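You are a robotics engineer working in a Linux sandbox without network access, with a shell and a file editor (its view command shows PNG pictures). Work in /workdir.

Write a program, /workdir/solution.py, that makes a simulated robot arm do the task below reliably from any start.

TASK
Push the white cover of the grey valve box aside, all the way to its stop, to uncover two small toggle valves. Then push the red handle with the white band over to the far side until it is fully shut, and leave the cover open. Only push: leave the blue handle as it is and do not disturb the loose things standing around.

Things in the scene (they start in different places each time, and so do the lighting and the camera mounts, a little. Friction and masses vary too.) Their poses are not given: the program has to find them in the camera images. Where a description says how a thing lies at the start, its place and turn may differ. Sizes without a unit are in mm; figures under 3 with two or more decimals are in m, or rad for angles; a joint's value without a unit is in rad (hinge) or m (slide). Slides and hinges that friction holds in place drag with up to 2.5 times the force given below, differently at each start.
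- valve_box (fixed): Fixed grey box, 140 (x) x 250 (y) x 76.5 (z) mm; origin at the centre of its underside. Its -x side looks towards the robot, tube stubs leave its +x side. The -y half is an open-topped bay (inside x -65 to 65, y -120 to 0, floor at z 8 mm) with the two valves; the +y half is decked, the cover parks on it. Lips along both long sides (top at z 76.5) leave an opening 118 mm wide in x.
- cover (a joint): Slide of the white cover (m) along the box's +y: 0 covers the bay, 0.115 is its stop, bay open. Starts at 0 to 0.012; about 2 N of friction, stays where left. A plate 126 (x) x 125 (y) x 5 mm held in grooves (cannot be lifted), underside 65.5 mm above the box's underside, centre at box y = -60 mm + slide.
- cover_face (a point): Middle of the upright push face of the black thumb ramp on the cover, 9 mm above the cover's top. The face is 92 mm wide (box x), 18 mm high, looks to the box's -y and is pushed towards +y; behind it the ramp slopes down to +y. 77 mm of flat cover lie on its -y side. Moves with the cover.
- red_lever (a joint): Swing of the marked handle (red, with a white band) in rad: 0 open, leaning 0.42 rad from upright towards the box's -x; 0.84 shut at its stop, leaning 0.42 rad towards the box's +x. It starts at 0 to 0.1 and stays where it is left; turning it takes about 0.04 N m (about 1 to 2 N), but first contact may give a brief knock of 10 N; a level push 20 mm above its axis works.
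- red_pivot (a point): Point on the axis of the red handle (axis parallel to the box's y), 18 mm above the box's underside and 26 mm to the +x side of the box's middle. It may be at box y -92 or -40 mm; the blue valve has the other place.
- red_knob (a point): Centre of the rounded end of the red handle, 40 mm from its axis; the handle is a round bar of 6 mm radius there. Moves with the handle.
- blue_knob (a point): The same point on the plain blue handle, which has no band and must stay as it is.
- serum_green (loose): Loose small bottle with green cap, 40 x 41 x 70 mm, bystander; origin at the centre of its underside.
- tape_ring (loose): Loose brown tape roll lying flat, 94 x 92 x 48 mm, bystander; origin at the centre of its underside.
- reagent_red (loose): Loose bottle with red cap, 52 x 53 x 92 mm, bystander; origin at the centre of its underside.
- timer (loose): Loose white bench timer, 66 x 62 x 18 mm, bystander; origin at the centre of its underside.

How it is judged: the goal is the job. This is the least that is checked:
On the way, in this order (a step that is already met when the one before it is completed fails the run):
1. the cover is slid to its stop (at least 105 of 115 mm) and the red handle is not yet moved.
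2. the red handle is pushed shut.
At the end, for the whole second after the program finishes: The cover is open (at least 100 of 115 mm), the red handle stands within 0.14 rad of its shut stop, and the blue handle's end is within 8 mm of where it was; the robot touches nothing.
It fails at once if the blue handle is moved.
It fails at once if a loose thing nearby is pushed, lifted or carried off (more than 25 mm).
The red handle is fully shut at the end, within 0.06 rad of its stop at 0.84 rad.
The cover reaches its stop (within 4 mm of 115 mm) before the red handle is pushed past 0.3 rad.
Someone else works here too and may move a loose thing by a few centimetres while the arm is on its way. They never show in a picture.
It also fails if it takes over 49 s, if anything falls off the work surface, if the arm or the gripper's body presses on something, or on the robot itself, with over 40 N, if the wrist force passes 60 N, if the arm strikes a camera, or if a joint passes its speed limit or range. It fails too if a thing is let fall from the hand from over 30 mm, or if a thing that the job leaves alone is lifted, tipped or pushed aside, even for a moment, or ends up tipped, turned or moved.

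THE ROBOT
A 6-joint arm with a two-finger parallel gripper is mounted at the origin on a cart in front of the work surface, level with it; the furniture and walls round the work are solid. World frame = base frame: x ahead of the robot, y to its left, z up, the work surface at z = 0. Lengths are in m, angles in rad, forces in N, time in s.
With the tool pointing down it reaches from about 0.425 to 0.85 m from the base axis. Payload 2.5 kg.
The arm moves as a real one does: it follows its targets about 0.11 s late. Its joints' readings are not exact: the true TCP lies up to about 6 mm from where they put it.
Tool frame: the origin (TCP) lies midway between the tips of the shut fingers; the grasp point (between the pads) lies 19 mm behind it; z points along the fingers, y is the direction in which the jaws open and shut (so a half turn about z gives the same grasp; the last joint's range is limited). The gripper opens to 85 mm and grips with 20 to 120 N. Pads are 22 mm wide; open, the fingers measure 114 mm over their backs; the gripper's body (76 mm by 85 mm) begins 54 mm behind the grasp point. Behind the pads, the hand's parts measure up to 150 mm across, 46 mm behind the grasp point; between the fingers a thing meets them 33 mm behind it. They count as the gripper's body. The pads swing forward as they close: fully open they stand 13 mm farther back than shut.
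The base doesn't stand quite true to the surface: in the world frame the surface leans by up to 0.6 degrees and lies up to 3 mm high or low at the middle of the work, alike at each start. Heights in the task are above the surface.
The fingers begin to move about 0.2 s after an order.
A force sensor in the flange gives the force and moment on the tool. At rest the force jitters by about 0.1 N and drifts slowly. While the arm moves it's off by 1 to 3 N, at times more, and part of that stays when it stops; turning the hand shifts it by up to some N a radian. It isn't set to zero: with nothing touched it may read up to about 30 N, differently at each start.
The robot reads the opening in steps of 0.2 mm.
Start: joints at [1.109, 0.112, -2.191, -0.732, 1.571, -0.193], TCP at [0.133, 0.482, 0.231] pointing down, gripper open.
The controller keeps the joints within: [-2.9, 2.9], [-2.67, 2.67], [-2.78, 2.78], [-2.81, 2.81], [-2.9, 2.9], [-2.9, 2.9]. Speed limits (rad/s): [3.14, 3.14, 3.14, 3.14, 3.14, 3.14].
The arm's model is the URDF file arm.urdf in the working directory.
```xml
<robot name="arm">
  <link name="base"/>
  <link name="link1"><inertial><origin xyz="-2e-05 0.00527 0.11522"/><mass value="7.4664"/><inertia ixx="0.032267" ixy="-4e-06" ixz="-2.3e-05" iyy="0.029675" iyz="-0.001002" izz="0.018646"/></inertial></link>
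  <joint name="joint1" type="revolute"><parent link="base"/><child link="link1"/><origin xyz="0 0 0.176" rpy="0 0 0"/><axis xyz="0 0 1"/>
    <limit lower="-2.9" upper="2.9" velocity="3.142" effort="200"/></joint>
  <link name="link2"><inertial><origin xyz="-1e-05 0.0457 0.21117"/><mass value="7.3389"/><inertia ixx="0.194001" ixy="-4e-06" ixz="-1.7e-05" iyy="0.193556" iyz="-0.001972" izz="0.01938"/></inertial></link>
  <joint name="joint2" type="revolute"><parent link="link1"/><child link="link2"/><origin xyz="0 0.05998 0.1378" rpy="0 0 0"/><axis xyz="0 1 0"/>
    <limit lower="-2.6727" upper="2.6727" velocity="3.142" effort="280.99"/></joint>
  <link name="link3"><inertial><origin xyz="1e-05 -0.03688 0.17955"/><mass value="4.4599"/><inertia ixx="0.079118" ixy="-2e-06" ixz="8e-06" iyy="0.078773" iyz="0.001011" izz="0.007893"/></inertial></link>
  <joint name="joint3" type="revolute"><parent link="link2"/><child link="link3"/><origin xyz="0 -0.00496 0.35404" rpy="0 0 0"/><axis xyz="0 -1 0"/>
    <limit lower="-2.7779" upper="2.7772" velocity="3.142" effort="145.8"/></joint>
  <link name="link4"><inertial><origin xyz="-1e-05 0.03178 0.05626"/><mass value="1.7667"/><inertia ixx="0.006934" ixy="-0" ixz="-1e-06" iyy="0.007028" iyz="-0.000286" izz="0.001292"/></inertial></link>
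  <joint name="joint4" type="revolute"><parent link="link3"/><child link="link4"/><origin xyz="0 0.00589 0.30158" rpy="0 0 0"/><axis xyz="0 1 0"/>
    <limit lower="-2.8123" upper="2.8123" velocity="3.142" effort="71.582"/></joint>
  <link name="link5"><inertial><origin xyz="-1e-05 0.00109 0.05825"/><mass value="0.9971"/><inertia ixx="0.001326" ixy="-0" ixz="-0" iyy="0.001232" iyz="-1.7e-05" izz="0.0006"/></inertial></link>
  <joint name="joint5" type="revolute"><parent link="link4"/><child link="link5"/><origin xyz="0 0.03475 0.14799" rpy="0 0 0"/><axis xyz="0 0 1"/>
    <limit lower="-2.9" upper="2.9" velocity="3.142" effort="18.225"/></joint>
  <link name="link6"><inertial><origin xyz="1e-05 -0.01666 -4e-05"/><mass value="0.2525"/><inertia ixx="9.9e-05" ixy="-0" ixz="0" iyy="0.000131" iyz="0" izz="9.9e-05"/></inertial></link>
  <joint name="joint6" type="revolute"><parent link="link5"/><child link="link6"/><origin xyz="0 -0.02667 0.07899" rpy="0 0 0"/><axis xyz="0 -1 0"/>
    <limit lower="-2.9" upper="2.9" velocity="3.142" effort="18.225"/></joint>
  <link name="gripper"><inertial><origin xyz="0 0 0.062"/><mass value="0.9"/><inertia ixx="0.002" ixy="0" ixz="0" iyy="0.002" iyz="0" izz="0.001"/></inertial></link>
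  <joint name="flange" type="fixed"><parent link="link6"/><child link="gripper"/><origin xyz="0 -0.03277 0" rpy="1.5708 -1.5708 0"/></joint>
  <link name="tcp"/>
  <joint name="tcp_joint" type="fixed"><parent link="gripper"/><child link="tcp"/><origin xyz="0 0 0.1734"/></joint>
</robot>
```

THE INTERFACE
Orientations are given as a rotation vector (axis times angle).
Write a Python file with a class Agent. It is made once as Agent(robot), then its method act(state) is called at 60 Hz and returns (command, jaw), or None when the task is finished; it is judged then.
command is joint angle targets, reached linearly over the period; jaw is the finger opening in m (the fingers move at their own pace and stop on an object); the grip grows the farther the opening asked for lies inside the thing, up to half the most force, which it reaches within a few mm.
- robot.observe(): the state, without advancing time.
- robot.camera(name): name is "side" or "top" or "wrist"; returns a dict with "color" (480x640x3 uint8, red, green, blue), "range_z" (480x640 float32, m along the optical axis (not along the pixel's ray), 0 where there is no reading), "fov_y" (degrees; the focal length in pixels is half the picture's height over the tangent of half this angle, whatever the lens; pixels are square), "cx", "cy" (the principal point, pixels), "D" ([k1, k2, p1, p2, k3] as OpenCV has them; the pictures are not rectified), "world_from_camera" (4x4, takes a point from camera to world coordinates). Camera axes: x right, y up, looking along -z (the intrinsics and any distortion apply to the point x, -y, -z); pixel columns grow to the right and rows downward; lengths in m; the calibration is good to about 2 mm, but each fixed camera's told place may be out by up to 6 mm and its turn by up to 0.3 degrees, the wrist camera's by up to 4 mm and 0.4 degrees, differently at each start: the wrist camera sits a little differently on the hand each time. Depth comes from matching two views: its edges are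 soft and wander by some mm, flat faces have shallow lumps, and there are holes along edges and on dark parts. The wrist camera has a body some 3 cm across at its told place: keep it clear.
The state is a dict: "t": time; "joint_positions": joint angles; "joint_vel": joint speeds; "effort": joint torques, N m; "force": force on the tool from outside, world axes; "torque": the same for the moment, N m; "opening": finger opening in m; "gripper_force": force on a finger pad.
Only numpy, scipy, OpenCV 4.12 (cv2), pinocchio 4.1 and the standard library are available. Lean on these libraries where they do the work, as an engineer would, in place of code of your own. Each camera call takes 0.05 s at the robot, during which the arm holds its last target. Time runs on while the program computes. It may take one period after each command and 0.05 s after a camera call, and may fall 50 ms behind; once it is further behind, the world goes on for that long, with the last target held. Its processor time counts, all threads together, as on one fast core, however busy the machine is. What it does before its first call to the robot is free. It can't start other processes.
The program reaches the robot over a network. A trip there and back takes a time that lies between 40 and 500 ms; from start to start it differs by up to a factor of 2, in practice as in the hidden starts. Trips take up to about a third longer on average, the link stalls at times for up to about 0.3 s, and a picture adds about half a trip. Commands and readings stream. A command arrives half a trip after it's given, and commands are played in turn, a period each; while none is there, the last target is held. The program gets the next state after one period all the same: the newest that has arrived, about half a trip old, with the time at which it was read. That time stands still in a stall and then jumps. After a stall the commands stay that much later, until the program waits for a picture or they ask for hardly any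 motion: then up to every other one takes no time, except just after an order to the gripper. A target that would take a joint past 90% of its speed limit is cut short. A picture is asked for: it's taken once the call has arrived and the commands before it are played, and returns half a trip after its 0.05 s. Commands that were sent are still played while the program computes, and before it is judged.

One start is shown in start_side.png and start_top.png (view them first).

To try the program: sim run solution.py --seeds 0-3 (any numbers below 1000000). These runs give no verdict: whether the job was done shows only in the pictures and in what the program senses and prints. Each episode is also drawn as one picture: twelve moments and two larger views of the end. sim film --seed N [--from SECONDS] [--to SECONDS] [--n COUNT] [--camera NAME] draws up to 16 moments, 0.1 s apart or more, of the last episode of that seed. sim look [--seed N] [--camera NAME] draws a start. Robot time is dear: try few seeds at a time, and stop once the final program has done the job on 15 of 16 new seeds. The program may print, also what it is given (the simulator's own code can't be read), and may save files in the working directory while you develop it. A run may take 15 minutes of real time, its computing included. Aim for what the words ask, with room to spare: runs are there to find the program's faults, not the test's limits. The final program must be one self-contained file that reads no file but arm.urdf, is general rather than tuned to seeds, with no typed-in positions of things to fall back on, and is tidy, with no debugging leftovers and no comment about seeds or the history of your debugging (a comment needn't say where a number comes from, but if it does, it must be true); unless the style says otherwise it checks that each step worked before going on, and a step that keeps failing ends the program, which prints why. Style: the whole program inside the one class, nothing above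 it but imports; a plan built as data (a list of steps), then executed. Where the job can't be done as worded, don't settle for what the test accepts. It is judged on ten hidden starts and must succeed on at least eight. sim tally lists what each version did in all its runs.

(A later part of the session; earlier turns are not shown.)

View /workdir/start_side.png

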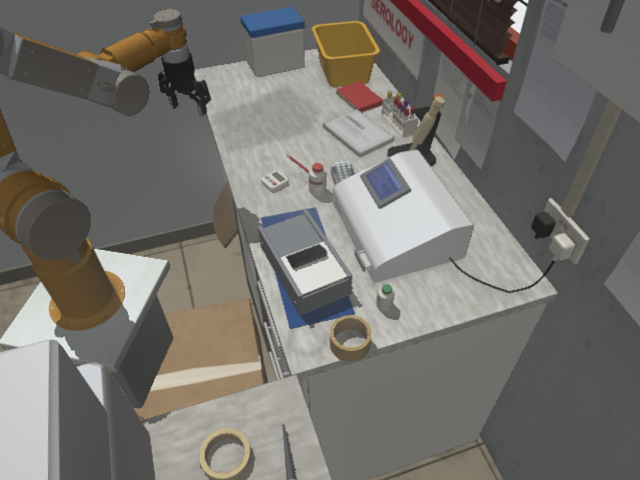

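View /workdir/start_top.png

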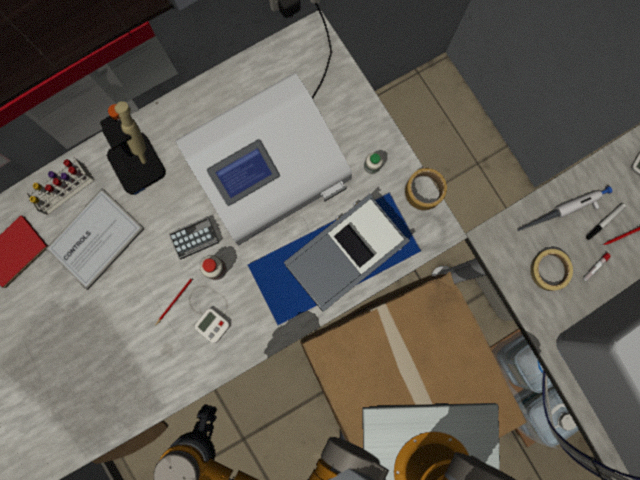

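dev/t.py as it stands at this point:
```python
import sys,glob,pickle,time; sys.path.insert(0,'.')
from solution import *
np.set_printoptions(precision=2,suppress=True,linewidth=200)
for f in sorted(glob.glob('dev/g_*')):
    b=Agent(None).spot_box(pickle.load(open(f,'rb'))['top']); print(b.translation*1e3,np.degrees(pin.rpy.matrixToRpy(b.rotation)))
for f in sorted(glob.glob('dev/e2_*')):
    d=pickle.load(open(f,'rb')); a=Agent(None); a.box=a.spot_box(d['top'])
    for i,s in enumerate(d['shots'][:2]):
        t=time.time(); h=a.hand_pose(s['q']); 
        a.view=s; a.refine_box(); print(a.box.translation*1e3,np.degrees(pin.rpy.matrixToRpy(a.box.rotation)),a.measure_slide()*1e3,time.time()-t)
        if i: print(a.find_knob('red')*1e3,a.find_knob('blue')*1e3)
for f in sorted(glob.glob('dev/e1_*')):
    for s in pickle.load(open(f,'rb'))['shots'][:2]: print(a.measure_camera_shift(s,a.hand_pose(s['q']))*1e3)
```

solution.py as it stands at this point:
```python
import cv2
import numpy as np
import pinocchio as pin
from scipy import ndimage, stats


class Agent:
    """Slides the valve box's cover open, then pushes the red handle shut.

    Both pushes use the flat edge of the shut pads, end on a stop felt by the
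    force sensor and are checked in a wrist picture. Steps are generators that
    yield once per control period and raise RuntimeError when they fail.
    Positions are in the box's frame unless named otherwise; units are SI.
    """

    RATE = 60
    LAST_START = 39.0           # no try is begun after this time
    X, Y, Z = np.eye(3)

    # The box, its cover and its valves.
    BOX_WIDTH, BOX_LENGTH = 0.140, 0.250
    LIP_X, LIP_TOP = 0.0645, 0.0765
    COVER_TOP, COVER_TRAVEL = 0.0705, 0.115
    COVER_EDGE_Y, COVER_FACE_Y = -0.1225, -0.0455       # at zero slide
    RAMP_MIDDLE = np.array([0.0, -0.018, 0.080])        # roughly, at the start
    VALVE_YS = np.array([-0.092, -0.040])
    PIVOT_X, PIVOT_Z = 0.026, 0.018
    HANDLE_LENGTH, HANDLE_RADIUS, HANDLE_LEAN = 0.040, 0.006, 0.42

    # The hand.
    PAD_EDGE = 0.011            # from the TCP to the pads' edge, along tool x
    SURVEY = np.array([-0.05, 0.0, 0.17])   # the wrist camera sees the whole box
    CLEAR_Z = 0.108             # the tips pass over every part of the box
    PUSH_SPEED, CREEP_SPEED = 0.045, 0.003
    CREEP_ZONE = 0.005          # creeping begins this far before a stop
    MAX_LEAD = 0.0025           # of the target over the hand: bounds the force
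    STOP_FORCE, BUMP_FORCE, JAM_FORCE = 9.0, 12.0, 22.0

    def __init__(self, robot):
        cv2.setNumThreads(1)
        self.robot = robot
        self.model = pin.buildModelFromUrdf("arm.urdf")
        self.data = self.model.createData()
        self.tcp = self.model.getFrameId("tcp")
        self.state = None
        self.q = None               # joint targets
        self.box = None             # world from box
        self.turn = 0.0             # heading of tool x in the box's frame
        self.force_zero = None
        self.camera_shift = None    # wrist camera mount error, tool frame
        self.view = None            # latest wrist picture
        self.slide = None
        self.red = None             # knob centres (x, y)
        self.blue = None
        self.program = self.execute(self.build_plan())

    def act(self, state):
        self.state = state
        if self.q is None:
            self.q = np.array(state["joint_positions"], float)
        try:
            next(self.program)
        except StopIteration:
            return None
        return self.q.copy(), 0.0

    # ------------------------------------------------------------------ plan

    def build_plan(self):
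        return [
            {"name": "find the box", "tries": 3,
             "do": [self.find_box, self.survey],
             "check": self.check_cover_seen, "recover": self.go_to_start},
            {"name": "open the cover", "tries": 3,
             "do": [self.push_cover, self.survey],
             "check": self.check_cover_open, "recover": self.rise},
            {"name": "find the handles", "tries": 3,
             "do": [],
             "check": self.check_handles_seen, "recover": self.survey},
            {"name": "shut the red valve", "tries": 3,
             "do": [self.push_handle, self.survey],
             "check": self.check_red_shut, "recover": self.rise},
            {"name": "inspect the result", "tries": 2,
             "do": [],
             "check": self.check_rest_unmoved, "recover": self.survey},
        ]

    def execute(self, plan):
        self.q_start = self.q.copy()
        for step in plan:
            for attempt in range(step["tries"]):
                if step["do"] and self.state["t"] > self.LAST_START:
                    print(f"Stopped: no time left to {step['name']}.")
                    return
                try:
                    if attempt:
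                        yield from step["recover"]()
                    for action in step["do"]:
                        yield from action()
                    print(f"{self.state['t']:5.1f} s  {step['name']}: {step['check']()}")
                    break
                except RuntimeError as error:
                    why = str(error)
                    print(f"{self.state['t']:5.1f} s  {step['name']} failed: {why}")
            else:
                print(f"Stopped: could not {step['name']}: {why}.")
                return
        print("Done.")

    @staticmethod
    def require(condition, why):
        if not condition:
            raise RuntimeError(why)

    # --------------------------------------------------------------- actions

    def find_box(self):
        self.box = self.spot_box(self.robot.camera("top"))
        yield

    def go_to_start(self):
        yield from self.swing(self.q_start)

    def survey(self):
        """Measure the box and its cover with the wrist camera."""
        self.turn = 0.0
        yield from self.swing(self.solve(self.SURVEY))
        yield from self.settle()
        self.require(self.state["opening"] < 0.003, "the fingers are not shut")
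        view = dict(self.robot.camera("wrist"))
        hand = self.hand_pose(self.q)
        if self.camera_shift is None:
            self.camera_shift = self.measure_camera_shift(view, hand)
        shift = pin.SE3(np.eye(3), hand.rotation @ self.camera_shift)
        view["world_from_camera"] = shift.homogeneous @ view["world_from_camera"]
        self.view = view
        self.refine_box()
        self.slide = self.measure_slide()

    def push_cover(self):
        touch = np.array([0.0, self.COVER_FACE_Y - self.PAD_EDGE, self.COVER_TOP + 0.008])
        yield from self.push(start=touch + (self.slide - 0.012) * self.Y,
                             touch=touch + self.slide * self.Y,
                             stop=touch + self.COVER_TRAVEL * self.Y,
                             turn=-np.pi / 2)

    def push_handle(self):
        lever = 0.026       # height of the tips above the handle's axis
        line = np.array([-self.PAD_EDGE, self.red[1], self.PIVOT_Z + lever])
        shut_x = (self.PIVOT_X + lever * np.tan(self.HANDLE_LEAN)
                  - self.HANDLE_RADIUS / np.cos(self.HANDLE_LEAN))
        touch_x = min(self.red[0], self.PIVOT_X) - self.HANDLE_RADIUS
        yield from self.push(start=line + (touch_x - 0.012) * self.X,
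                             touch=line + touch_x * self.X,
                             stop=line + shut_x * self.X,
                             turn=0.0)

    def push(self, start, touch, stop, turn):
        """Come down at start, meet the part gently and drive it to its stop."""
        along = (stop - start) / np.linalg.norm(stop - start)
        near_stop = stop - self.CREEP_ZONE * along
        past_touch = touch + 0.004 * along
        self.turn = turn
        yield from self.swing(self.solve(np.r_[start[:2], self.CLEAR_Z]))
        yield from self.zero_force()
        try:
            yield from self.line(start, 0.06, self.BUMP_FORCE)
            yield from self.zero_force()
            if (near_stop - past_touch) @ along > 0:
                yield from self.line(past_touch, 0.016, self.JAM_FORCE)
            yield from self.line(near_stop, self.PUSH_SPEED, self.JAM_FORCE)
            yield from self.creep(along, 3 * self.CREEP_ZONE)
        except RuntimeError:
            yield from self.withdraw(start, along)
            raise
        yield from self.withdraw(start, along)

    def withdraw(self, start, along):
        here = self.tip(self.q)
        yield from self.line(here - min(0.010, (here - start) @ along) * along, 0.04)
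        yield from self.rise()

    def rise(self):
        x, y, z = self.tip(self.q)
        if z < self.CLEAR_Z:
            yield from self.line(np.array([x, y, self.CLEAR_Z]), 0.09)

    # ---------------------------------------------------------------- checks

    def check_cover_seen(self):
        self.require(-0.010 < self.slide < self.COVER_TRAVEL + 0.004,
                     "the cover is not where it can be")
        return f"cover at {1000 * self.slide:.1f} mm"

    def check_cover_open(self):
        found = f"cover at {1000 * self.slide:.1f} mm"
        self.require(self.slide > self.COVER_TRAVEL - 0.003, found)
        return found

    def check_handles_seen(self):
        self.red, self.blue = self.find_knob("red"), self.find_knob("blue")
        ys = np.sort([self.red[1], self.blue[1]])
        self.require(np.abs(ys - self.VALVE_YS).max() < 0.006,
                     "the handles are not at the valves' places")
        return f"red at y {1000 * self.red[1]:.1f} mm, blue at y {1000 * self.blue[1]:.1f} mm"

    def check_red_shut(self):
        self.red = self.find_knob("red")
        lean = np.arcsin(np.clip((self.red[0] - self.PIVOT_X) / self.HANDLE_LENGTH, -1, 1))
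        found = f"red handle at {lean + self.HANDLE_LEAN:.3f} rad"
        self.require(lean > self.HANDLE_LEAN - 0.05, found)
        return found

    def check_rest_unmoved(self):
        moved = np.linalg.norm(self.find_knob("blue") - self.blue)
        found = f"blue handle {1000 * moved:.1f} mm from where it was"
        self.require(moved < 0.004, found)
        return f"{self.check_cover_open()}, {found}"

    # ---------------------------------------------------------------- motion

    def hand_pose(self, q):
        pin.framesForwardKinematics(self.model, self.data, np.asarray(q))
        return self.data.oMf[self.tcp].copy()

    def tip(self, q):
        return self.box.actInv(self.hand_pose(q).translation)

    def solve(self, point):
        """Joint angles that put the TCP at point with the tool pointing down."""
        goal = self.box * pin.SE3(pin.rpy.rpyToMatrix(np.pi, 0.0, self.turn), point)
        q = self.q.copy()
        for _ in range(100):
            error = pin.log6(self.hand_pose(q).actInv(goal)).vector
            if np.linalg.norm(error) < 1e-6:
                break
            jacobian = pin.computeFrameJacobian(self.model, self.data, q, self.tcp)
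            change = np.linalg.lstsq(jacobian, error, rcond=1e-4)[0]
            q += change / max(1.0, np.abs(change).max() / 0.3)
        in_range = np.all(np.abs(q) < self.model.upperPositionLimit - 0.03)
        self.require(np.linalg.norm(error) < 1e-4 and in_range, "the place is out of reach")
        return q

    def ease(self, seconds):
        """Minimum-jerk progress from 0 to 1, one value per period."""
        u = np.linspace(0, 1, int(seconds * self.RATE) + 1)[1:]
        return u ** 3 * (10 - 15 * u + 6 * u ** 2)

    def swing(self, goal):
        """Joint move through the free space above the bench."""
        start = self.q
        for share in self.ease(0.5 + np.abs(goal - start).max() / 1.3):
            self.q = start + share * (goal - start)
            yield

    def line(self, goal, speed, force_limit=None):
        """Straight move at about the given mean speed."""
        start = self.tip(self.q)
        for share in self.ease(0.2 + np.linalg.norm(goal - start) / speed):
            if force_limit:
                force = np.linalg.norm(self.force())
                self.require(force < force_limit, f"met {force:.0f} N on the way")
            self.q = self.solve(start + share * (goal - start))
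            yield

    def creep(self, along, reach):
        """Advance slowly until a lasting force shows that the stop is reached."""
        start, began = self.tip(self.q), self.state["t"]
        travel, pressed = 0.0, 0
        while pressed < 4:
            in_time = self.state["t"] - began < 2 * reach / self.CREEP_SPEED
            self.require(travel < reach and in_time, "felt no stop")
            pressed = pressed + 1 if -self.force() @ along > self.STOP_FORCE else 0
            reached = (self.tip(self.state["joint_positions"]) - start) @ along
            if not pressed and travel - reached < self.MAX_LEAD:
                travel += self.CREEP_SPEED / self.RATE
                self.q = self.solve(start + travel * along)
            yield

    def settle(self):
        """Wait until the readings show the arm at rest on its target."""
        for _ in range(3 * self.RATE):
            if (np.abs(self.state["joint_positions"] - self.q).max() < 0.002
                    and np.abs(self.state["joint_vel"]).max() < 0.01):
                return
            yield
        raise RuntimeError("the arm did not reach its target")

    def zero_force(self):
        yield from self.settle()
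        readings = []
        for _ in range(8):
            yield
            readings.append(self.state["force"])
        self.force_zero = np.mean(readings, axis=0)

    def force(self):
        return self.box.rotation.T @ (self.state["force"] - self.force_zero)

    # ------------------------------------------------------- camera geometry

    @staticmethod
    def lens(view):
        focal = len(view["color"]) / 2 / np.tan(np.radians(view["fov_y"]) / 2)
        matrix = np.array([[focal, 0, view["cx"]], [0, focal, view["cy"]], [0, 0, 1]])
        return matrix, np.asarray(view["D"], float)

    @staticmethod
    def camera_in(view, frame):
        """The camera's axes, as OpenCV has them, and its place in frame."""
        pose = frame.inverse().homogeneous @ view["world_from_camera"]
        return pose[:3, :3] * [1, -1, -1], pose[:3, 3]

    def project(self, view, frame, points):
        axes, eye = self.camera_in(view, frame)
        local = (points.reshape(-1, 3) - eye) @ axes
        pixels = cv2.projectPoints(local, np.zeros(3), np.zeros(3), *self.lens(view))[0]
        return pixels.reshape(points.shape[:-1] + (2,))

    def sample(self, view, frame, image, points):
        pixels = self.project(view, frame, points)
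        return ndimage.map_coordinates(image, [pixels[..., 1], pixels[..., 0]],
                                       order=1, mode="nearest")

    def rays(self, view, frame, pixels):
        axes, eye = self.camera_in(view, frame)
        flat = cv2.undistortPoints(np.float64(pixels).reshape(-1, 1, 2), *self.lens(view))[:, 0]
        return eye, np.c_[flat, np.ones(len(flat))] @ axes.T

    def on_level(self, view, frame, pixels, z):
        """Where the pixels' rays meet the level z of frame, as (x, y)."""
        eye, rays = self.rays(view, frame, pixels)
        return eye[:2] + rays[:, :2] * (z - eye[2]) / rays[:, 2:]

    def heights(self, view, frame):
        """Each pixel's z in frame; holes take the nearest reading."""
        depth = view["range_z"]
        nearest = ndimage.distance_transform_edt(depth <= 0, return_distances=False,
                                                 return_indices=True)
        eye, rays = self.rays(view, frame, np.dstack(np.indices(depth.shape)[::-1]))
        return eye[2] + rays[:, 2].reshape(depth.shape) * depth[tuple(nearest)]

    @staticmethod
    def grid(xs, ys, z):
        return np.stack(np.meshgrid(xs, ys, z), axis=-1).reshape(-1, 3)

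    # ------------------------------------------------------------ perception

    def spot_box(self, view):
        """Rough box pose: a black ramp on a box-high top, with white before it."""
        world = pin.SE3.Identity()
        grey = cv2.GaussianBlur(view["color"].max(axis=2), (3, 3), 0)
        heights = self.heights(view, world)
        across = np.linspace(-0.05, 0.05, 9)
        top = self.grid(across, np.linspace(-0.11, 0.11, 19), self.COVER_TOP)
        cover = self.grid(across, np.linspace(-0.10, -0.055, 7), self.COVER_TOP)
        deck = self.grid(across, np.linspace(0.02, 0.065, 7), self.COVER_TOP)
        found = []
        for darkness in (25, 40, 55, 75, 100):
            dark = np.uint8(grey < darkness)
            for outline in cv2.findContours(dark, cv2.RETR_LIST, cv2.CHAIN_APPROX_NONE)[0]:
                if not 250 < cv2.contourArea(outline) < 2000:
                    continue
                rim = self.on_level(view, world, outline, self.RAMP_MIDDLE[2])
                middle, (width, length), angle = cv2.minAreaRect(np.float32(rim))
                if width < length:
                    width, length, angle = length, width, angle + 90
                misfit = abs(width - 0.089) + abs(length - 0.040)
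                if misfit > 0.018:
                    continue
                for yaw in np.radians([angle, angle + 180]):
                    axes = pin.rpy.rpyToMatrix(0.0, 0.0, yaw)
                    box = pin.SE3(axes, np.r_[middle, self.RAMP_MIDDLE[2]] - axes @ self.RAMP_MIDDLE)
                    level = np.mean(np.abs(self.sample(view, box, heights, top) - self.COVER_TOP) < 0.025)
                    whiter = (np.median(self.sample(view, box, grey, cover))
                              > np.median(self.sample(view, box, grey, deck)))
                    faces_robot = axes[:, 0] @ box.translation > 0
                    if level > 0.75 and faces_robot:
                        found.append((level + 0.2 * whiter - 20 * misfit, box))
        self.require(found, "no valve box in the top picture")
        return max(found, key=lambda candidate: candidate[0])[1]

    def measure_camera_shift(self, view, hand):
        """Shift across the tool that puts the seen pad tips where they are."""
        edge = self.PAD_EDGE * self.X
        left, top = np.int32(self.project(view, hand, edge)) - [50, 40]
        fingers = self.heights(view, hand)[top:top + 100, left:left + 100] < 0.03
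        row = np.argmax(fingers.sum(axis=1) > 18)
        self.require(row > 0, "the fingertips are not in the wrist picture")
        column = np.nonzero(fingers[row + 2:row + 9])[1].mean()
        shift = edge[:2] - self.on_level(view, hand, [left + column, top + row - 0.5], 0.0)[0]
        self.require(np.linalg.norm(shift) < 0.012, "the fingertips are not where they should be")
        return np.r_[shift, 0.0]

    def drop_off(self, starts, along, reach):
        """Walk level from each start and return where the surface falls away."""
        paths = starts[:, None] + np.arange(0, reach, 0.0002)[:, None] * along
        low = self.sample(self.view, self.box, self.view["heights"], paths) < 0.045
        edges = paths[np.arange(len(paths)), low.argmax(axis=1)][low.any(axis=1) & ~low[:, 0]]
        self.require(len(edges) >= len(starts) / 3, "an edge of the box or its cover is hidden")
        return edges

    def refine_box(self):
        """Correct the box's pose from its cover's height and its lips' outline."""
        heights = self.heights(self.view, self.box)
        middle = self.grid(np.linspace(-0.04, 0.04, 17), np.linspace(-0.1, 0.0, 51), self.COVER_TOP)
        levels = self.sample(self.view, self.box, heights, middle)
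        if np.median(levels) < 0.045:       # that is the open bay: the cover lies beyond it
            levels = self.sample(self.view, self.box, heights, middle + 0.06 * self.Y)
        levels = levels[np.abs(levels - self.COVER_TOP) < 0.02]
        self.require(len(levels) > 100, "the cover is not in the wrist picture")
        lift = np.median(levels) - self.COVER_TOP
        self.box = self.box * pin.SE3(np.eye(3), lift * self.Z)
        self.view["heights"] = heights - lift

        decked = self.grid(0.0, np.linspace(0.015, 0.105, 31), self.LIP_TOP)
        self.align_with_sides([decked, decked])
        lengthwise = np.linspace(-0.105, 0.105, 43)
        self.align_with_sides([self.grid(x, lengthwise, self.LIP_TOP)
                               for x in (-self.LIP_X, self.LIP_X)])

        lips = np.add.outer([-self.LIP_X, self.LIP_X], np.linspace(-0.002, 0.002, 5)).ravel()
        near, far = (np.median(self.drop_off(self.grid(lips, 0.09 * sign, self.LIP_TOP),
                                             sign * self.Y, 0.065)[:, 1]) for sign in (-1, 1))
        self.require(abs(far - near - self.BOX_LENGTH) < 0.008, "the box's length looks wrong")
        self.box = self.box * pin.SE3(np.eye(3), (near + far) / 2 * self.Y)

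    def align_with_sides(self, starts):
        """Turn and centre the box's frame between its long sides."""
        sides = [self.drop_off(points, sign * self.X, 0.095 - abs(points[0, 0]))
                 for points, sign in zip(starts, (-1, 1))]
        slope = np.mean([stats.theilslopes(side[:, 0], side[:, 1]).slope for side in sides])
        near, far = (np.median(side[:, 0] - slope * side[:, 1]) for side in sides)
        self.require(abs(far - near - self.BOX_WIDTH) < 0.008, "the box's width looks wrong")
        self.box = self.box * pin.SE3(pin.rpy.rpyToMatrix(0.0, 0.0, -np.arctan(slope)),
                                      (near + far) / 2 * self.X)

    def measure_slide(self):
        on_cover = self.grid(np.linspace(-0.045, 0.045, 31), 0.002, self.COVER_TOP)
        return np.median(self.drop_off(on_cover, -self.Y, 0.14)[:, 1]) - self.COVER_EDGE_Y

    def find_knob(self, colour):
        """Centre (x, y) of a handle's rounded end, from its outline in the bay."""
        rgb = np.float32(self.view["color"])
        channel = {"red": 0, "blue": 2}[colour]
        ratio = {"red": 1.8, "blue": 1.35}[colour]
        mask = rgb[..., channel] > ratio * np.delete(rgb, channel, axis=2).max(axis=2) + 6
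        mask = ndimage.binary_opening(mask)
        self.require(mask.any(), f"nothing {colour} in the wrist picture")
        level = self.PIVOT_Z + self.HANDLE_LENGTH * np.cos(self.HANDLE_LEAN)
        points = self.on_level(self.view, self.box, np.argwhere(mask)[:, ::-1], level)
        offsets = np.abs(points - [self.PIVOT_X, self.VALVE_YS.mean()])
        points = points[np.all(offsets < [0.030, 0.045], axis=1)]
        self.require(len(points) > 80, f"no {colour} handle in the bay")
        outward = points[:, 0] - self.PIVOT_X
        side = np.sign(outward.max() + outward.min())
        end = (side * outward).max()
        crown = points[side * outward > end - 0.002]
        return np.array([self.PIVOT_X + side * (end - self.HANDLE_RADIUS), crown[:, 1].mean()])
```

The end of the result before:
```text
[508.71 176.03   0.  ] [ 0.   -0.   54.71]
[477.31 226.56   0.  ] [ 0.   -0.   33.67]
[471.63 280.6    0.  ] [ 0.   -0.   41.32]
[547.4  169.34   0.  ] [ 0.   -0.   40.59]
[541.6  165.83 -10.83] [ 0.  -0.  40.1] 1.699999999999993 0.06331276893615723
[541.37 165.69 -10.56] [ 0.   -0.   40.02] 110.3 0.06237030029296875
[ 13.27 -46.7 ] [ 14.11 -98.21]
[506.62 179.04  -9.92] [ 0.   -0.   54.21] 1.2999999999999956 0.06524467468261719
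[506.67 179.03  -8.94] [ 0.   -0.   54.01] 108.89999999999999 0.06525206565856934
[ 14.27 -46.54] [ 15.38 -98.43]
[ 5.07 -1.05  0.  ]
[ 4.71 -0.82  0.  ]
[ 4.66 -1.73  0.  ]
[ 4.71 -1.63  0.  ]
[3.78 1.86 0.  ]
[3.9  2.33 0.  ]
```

```bash
cd /workdir; cat > dev/t2.py <<'E'
import sys,glob,pickle,time; sys.path.insert(0,'.')
from solution import *
np.set_printoptions(precision=1,suppress=True,linewidth=220)
rows=[]
for f in sorted(glob.glob('dev/e2_*')):
    d=pickle.load(open(f,'rb')); a=Agent(None); a.box=a.spot_box(d['top'])
    s=a.view=d['shots'][1]; a.refine_box()
    r=[]
    for z in (.0765,.0545):
        X,Y=np.meshgrid(np.arange(90,-90,-1/3),np.arange(150,-150,-1/3),indexing='ij')
        P=np.dstack([X/1e3,Y/1e3,X*0+z]); uv=a.project(s,a.box,P).astype('f4')
        im=cv2.remap(np.ascontiguousarray(s['color'][...,::-1]),uv,None,1)
        px=lambda x,y:(int((150-y)*3),int((90-x)*3))
        if z>.07: cv2.rectangle(im,px(70,125),px(-70,-125),(0,255,0)); cv2.rectangle(im,px(59,117.5),px(-59,-7.5),(0,0,255))
        else:
            for y in(-40,-92): cv2.circle(im,px(9.7,y),18,(0,255,0))
        r.append(im)
    rows.append(np.hstack(r))
    H=s['heights']
    for x in(-.0645,.0645,0):
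        print(x,a.sample(s,a.box,H,a.grid(x,np.arange(-.14,.141,.01),.0765))*1e3)
        for sg in(-1,1): print('  ',a.sample(s,a.box,H,a.grid(x,sg*np.arange(.118,.135,.001),.0765))*1e3)
    print(a.sample(s,a.box,H,a.grid(np.arange(-.05,.051,.01),.03,.0705))*1e3)
    print('floor',a.sample(s,a.box,H,a.grid(np.arange(-.05,.051,.01),-.07,.008))*1e3)
    for s in d['shots'][1:]:
        a.view=s; k=a.find_knob('red'),a.find_knob('blue'); H=a.heights(s,a.box); print(np.array(k)*1e3,a.sample(s,a.box,H,np.c_[k,[.0545]*2])*1e3)
cv2.imwrite('dev/b.png',np.vstack(rows))
E
python dev/t2.py
```

View /workdir/dev/b.png

```text
-0.0645 [-2.4 -2.4 76.7 76.1 76.2 76.6 76.7 75.5 77.1 76.6 76.5 76.7 76.9 76.9 76.7 77.4 77.8 77.5 78.1 77.5 77.7 78.  78.  78.1 77.  77.5 77.8 -0.7  0.7]
   [76.4 76.4 76.7 76.6 74.8 67.5 50.1 24.8  5.7 -1.4 -1.8 -2.2 -2.4 -2.2 -2.6 -2.4 -2.1 -2.1]
   [77.4 78.8 77.8 77.5 77.3 70.4 42.4 10.9  1.3  1.1  0.3 -0.5 -0.7  0.3  0.3  0.  -0.3  0.4]
0.0645 [-4.7 -4.1 74.6 74.9 75.6 75.1 74.9 75.1 74.9 75.7 74.9 75.6 75.  75.9 76.3 76.1 75.3 75.4 75.5 75.9 76.  75.9 77.1 76.3 77.3 76.5 76.8  1.   0.3]
   [75.  75.7 74.6 73.2 64.2 34.7  9.8 -3.1 -4.8 -4.5 -5.1 -4.4 -4.1 -5.4 -4.3 -4.3 -4.4 -4.4]
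   [76.2 76.  76.8 77.5 75.2 58.7 24.   3.3  0.8  0.4  1.1  0.6  1.   0.9  0.4  0.3  0.8  0.7]
0 [44.  28.1 12.3 56.3 27.8  6.6  7.1  7.4  8.4  6.7  8.1  7.5  8.5 70.  70.4 70.5 71.4 70.8 70.3 70.7 71.2 88.3 86.1 82.1 77.3 65.7  2.   1.3  1. ]
   [53.5 18.7 12.3  7.7 10.  13.2 15.2 18.  20.4 22.3 24.4 26.9 28.1 30.2 32.3 34.4 36.5 37.8]
   [30.7  8.1  2.   1.7  1.6  1.   1.6  1.8  1.2  1.8  0.9  2.1  1.3  1.5  1.   1.7  1.8  0.6]
[71.  71.8 70.9 70.5 70.3 70.  71.4 70.1 69.8 70.2 70.3]
floor [7.4 8.  8.1 7.2 7.5 8.6 7.1 6.6 7.3 7.3 6.6]
[[ 13.3 -46.8]
 [ 14.1 -98.3]] [60.7 59.9]
[[ 13.7 -46.6]
 [ 14.4 -98.1]] [59.5 60.1]
[[ 14.7 -46. ]
 [ 14.9 -98. ]] [60.5 59.9]
-0.0645 [  -5.    -3.8   75.2   75.2   75.6   74.8   75.9   75.5   76.1   75.7   76.8   76.6   77.    76.2   75.5   77.    76.7   77.1   77.    77.4   77.9   78.    78.5   78.5   78.7   78.3   79.1 -339.8 -885. ]
   [75.8 74.8 75.2 74.7 73.9 66.6 38.6  6.1 -4.1 -4.  -3.1 -3.8 -3.8 -4.5 -4.1 -4.8 -4.7 -4.1]
   [  79.3   79.1   79.1   79.4   77.6   72.1   67.7  -19.5 -292.9 -301.6 -311.4 -319.2 -339.8 -482.4 -846.4 -856.1 -876.3 -882.5]
0.0645 [-5.7 -5.9 73.8 73.  73.7 73.9 74.4 73.7 74.5 74.6 74.9 74.9 74.2 75.8 76.1 75.7 75.7 76.5 76.6 75.7 76.7 76.8 77.2 75.9 76.7 78.3 77.3  1.5  1.9]
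   [73.9 73.9 73.8 73.3 73.7 69.2 50.   3.6 -5.1 -6.5 -5.8 -5.8 -5.9 -7.2 -6.3 -6.8 -6.9 -6.4]
   [76.8 77.5 77.3 77.5 77.  68.1 44.8  8.7  1.9  2.3  2.1  0.5  1.5  1.6  2.4  1.6  1.4  1.7]
0 [-5.2 -5.6 -3.4 54.4 31.3  5.1  7.1  6.1  6.2  6.3  6.6  6.1  7.6 70.2 70.9 70.7 70.4 70.9 70.3 70.7 71.  89.8 85.9 81.8 77.4 65.9  1.4  0.3  0.4]
   [ 4.4 -1.5 -3.4 -3.7 -3.6 -4.3 -4.3 -5.2 -5.  -5.1 -5.4 -4.8 -5.6 -4.4 -4.6 -4.9 -4.7 -5.7]
   [30.9  8.9  1.4 -0.   0.7  0.7  0.7  0.2 -0.   0.3  0.1 -0.3  0.3  0.4  1.   1.2  0.6  0.6]
[70.9 71.8 71.2 70.6 70.7 70.8 69.7 70.2 69.6 70.3 69.6]
floor [7.3 6.9 7.6 7.1 5.5 6.3 6.1 5.7 6.4 6.2 5.9]
[[ 14.3 -46.5]
 [ 15.4 -98.4]] [60.2 59.1]
[[ 14.9 -46.7]
 [ 15.5 -98.4]] [61.  59.7]
[[ 15.4 -46.4]
 [ 16.3 -98.2]] [60.1 60.1]
```

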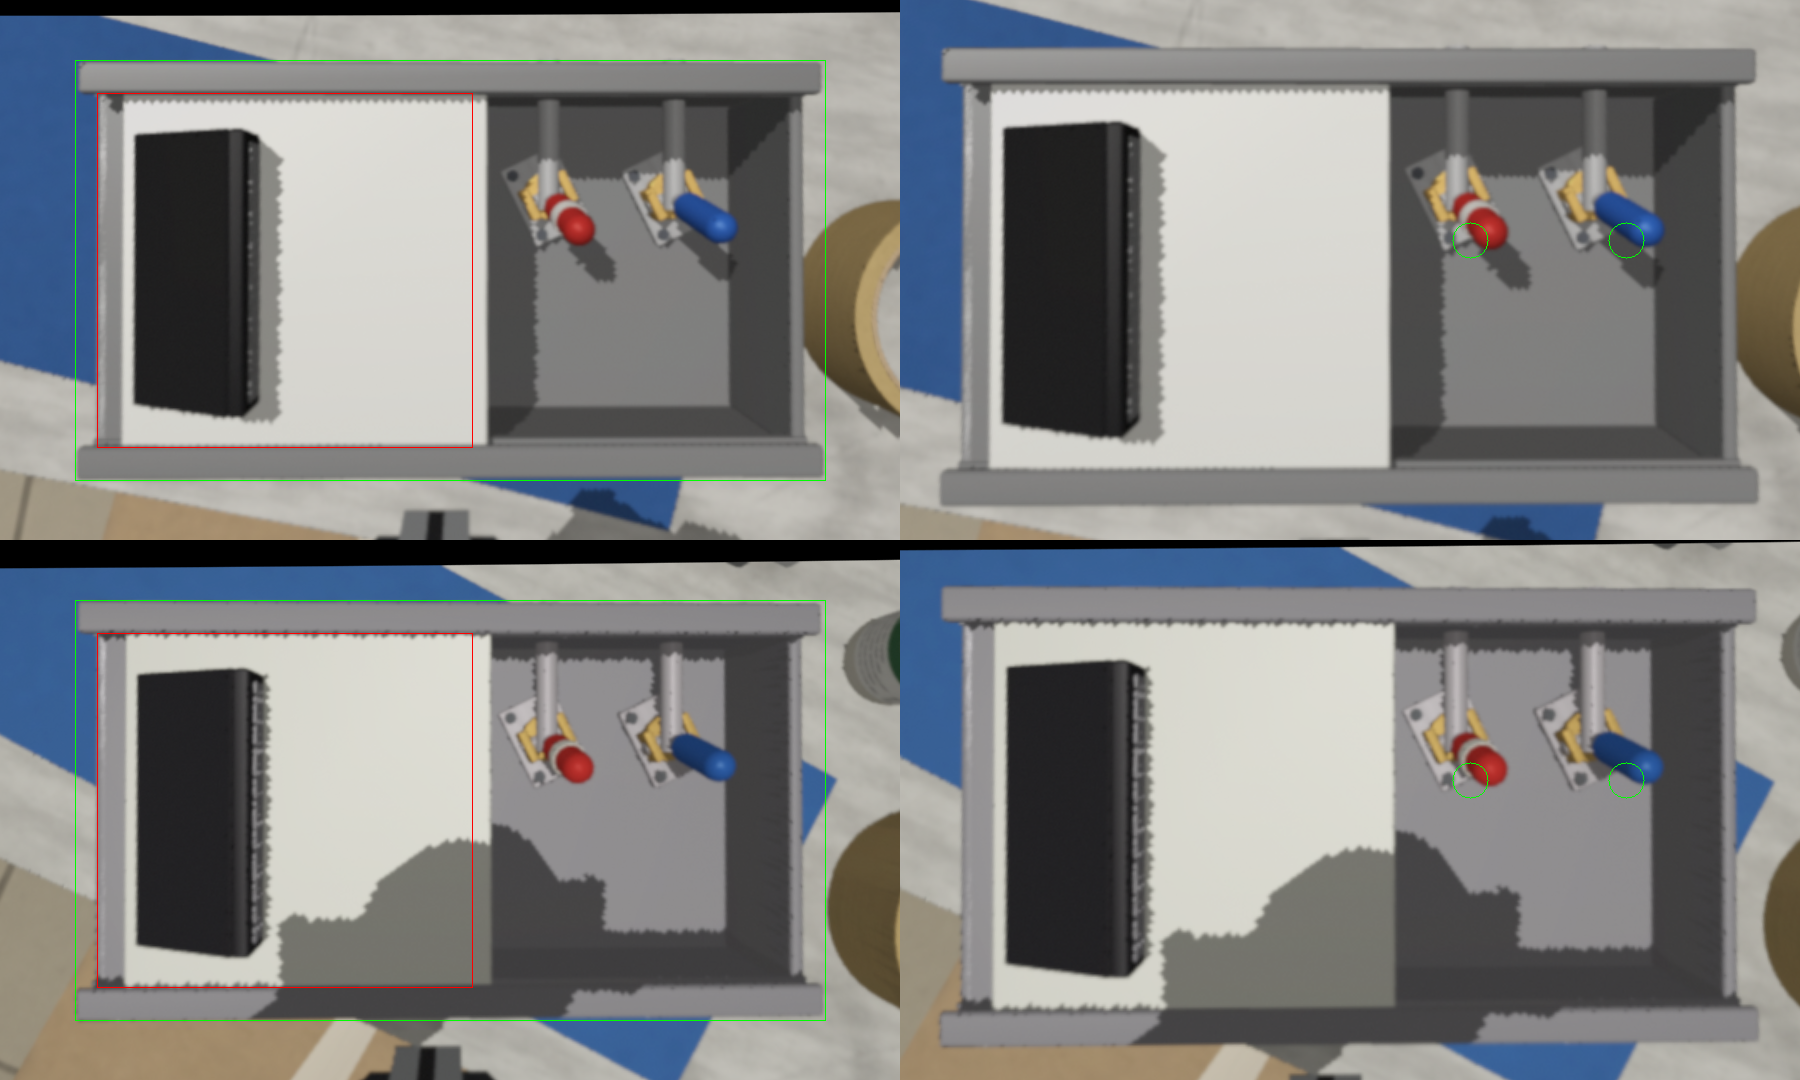

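```bash
cd /workdir; cat > dev/t3.py <<'E'
import sys,glob,pickle,time; sys.path.insert(0,'.')
from solution import *
rows=[]
for f in sorted(glob.glob('dev/e2_*')):
    d=pickle.load(open(f,'rb')); a=Agent(None); a.box=a.spot_box(d['top'])
    s=a.view=d['shots'][1]; a.refine_box(); s=d['shots'][3]
    r=[]
    for z,dep in ((.011,0),(.024,0),(.024,1)):
        X,Y=np.meshgrid(np.arange(65,-10,-1/6),np.arange(-10,-120,-1/6),indexing='ij')
        P=np.dstack([X/1e3,Y/1e3,X*0+z]); uv=a.project(s,a.box,P).astype('f4')
        src=cv2.applyColorMap(np.clip(a.heights(s,a.box)/.064*255,0,255).astype('u1'),cv2.COLORMAP_TURBO) if dep else np.ascontiguousarray(s['color'][...,::-1])
        im=cv2.remap(src,uv,None,2)
        px=lambda x,y:(int((-10-y)*6),int((65-x)*6))
        for y in(-40,-92): cv2.drawMarker(im,px(26,y),(0,255,0),0,30)
        r.append(im)
    rows.append(np.hstack(r))
cv2.imwrite('dev/b.png',np.vstack(rows))
E
python dev/t3.py
```

View /workdir/dev/b.png

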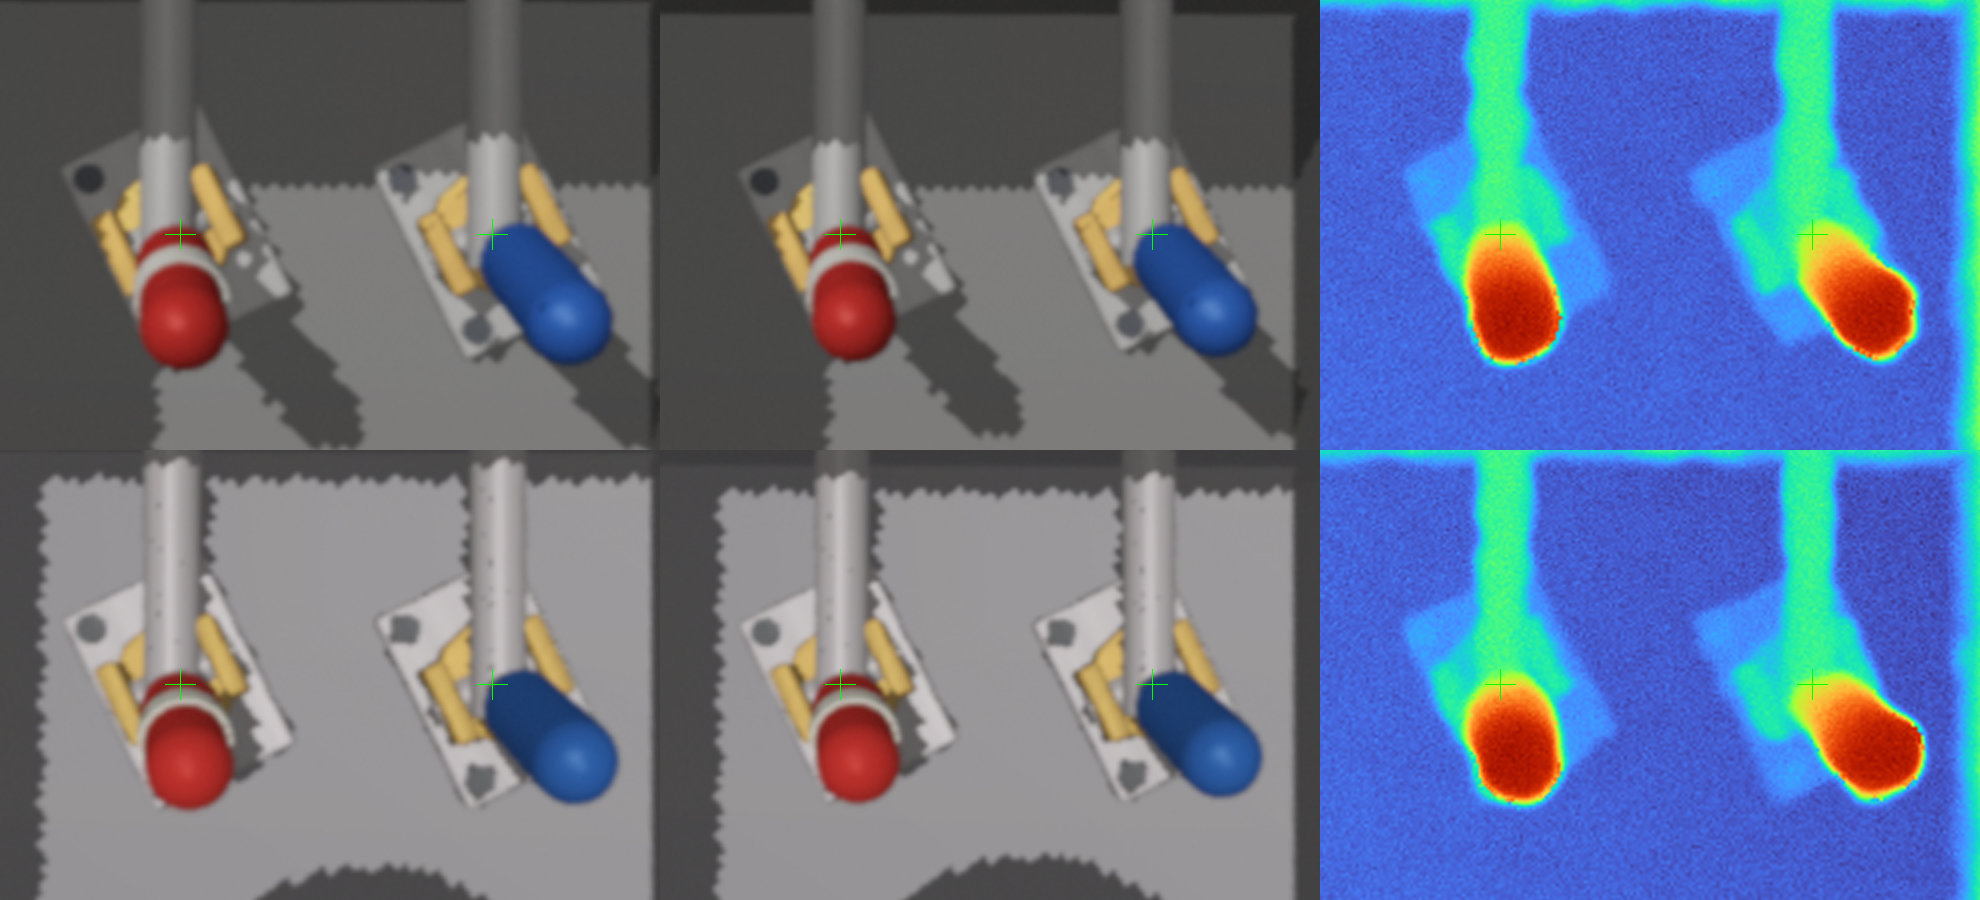

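```bash
cd /workdir; cat > dev/ed.py <<'E'
import re
s=open('solution.py').read()
def sub(name,new):
    global s
    m=re.search(r'    def %s\(.*?(?=\n\n    (def|@|#)|\Z)'%name,s,re.S); assert m,name
    s=s[:m.start()]+new.strip('\n')+s[m.end():]
def rep(a,b):
    global s
    assert s.count(a)==1,a; s=s.replace(a,b)
sub('push_cover','''
    def push_cover(self):
        shut = np.array([0.0, self.COVER_FACE_Y - self.PAD_EDGE, self.COVER_TOP + 0.008])
        yield from self.push(touch=shut + self.slide * self.Y,
                             stop=shut + self.COVER_TRAVEL * self.Y,
                             along=self.Y, turn=-np.pi / 2)
''')
sub('push_handle','''
    def push_handle(self):
        """Follow the handle's swing, with the hand square to the bay's walls."""
        lever = 0.029       # height of the tips above the handle's axis
        leeway = 0.004      # sideways from the pivot: keeps clear of the end wall
        lean = np.tan(self.HANDLE_LEAN) * self.shutting
        touch = self.red - [self.HANDLE_RADIUS, 0.0]
        touch[0] = min(touch[0], self.pivot[0] - self.HANDLE_RADIUS)
        stop = self.pivot + lever * lean - [self.HANDLE_RADIUS * np.hypot(1, lean[0]), 0.0]
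        touch, stop = (np.array([x - self.PAD_EDGE,
                                 np.clip(y, self.pivot[1] - leeway, self.pivot[1] + leeway),
                                 self.PIVOT_Z + lever]) for x, y in (touch, stop))
        yield from self.push(touch, stop, along=self.X, turn=0.0)
''')
sub('push','''
    def push(self, touch, stop, along, turn):
        """Come down before the part, meet it gently and drive it to its stop."""
        start = touch - self.STAND_OFF * along
        past_touch = touch + 0.004 * along
        near_stop = stop - self.CREEP_ZONE * along
        self.turn = turn
        yield from self.swing(self.solve(np.r_[start[:2], self.CLEAR_Z]))
        yield from self.zero_force()
        try:
            yield from self.line(start, 0.05, self.BUMP_FORCE)
            yield from self.zero_force()
            if (near_stop - past_touch) @ along > 0:
                yield from self.line(past_touch, 0.016, self.JAM_FORCE)
            yield from self.line(near_stop, self.PUSH_SPEED, self.JAM_FORCE)
            yield from self.creep(along, 3 * self.CREEP_ZONE)
        except RuntimeError:
            yield from self.withdraw(start, along)
            raise
        yield from self.withdraw(start, along)
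''')
rep("    CREEP_ZONE =","    STAND_OFF = 0.012           # the tips come down this far before a part\n    CREEP_ZONE =")
rep("        self.blue = None\n","        self.blue = None\n        self.pivot = None           # the red valve's place (x, y)\n        self.shutting = None        # direction (x, y) in which its handle shuts\n")
sub('check_handles_seen','''
    def check_handles_seen(self):
        """A valve may be mounted turned: its open handle's lean shows how."""
        self.red, self.blue = self.find_knob("red"), self.find_knob("blue")
        self.pivot = self.valve_near(self.red)
        self.require(self.valve_near(self.blue)[1] != self.pivot[1],
                     "both handles seem to be on one valve")
        reach = self.pivot - self.red
        self.require(reach[0] > 0.005 and np.linalg.norm(reach) < 0.021,
                     "the red handle does not stand open")
        self.shutting = reach / np.linalg.norm(reach)
        return (f"red valve at y {1000 * self.pivot[1]:.0f} mm, "
                f"turned {np.degrees(np.arctan2(reach[1], reach[0])):.0f} degrees")
''')
rep("(self.red[0] - self.PIVOT_X) / self.HANDLE_LENGTH, -1, 1))","(self.red - self.pivot) @ self.shutting / self.HANDLE_LENGTH, -1, 1))")
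sub('refine_box','''
    def refine_box(self):
        """Correct the box's pose from the outline and the plane of its two lips."""
        def adjust(shift, roll=0.0, pitch=0.0, yaw=0.0):
            self.box = self.box * pin.SE3(pin.rpy.rpyToMatrix(roll, pitch, yaw), shift)

        def levels(points):
            return self.sample(self.view, self.box, self.view["heights"], points)

        lengthwise = np.linspace(-0.105, 0.105, 43)
        self.view["heights"] = self.heights(self.view, self.box)
        lifts = levels(self.grid(np.linspace(-0.04, 0.04, 17), lengthwise, self.COVER_TOP)) - self.COVER_TOP
        lifts = lifts[np.abs(lifts) < 0.02]
        self.require(len(lifts) > 150, "the box's top is not in the wrist picture")
        frame_of_heights = self.box
        adjust(np.median(lifts) * self.Z)

        decked = self.grid(0.0, np.linspace(0.02, 0.10, 31), self.LIP_TOP)
        middle, yaw = self.measure_sides(decked, decked)
        adjust(middle * self.X, yaw=yaw)

        lips = [self.grid(x, lengthwise, self.LIP_TOP) for x in (-self.LIP_X, self.LIP_X)]
        points = np.vstack(lips)
        errors = levels(points) - frame_of_heights.actInv(self.box).translation[2] - self.LIP_TOP
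        terms = np.c_[points[:, 1], -points[:, 0], np.ones(len(points))]
        roll, pitch, lift = optimize.least_squares(lambda fit: terms @ fit - errors, np.zeros(3),
                                                   loss="cauchy", f_scale=0.001).x
        adjust(np.array([-pitch * self.LIP_TOP, roll * self.LIP_TOP, lift]), roll, pitch)
        middle, yaw = self.measure_sides(*lips)
        adjust(middle * self.X, yaw=yaw)

        on_lips = np.add.outer([-self.LIP_X, self.LIP_X], np.linspace(-0.002, 0.002, 5)).ravel()
        near, far = (np.median(self.drop_off(self.grid(on_lips, 0.09 * sign, self.LIP_TOP),
                                             sign * self.Y, 0.065)[:, 1]) for sign in (-1, 1))
        self.require(abs(far - near - self.BOX_LENGTH) < 0.008, "the box's length looks wrong")
        adjust((near + far) / 2 * self.Y)
'''.replace("        frame_of_heights = self.box\n","").replace("frame_of_heights.actInv(self.box).translation[2]","np.median(lifts)"))
sub('align_with_sides','''
    def measure_sides(self, near_starts, far_starts):
        """The x midway between the box's long sides, and their yaw."""
        sides = [self.drop_off(starts, sign * self.X, 0.095 - abs(starts[0, 0]))
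                 for starts, sign in ((near_starts, -1), (far_starts, 1))]
        slope = np.mean([stats.theilslopes(side[:, 0], side[:, 1]).slope for side in sides])
        near, far = (np.median(side[:, 0] - slope * side[:, 1]) for side in sides)
        self.require(abs(far - near - self.BOX_WIDTH) < 0.008, "the box's width looks wrong")
        return (near + far) / 2, -np.arctan(slope)
''')
s=s[:s.index("        offsets = np.abs(points - [self.PIVOT_X")]+'''        offsets = np.abs(points - [self.PIVOT_X, self.VALVE_YS.mean()])
        points = points[np.all(offsets < [0.028, 0.046], axis=1)]
        self.require(len(points) > 80, f"no {colour} handle in the bay")

        # Seen from the pivot, the outline ends in a half circle about the knob.
        pivot = self.project(self.view, self.box, np.r_[self.valve_near(points.mean(axis=0)), self.PIVOT_Z])
        outward = points.mean(axis=0) - self.on_level(self.view, self.box, pivot, level)[0]
        angles = np.arctan2(outward[1], outward[0]) + np.linspace(-1.1, 1.1, 15)
        normals = np.c_[np.cos(angles), np.sin(angles)]
        extents = (points @ normals.T).max(axis=0)
        return np.linalg.lstsq(normals, extents - self.HANDLE_RADIUS, rcond=None)[0]

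    def valve_near(self, point):
        return np.array([self.PIVOT_X, min(self.VALVE_YS, key=lambda y: abs(y - point[1]))])
'''
rep("import ndimage, stats","import ndimage, optimize, stats")
open('solution.py','w').write(s)
E
python dev/ed.py; python dev/t.py
cat > dev/tail.py <<'E'

import pickle
Core=Agent
class Agent(Core):
    def __init__(s,r):
        super().__init__(r); s.d={'log':[],'views':[],'box':[]}; s.ph=0
    def refine_box(s):
        s.d['views'].append(dict(s.view)); s.d['box'].append(s.box.homogeneous); super().refine_box()
    def line(s,g,v,f=None):
        s.ph+=1; yield from super().line(g,v,f)
    def swing(s,g):
        s.ph+=1; yield from super().swing(g)
    def creep(s,al,r):
        s.ph+=1; p=s.tip(s.q); yield from super().creep(al,r)
        print('   stop vs predicted %.1f mm'%(1e3*((s.tip(s.state['joint_positions'])-p)@al-s.CREEP_ZONE)),s.force().round(1))
    def act(s,st):
        r=super().act(st)
        if s.force_zero is not None: s.d['log'].append(np.r_[st['t'],s.ph,s.tip(s.q)*1e3,s.tip(st['joint_positions'])*1e3,s.force()])
        if r is None:
            print('   shift',s.camera_shift*1e3,'box',s.box.translation.round(4),np.degrees(pin.rpy.matrixToRpy(s.box.rotation)).round(1),'red',None if s.pivot is None else (s.red-s.pivot)*1e3)
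            L=np.array(s.d['log'])
            if len(L): print('   peaks',{int(k):round(float(np.linalg.norm(L[L[:,1]==k,8:],axis=1).max()),1) for k in np.unique(L[:,1])})
            pickle.dump(s.d,open('dev/r_%d.pkl'%round(s.box.translation[1]*1e4),'wb'))
        return r
E
cat > dev/go.sh <<'E'
cat solution.py dev/tail.py > dev/logged.py; sim run dev/logged.py --seeds $1
E
```

```text
[508.71 176.03   0.  ] [ 0.   -0.   54.71]
[477.31 226.56   0.  ] [ 0.   -0.   33.67]
[471.63 280.6    0.  ] [ 0.   -0.   41.32]
[547.4  169.34   0.  ] [ 0.   -0.   40.59]
[541.13 165.49 -10.6 ] [ 0.34  0.57 40.04] 2.4999999999999885 0.0716102123260498
[540.81 165.39 -10.57] [ 0.39  0.66 39.98] 110.5 0.06815552711486816
[ 13.05 -46.01] [ 14.   -98.59]
[506.36 178.81  -9.24] [ 1.    0.53 54.08] 2.4999999999999885 0.06666970252990723
[506.23 178.81  -9.27] [ 0.88  0.52 54.  ] 109.69999999999999 0.06731820106506348
[ 14.18 -45.7 ] [ 14.74 -98.41]
[ 5.07 -1.05  0.  ]
[ 4.71 -0.82  0.  ]
[ 4.66 -1.73  0.  ]
[ 4.71 -1.63  0.  ]
[3.78 1.86 0.  ]
[3.9  2.33 0.  ]
```

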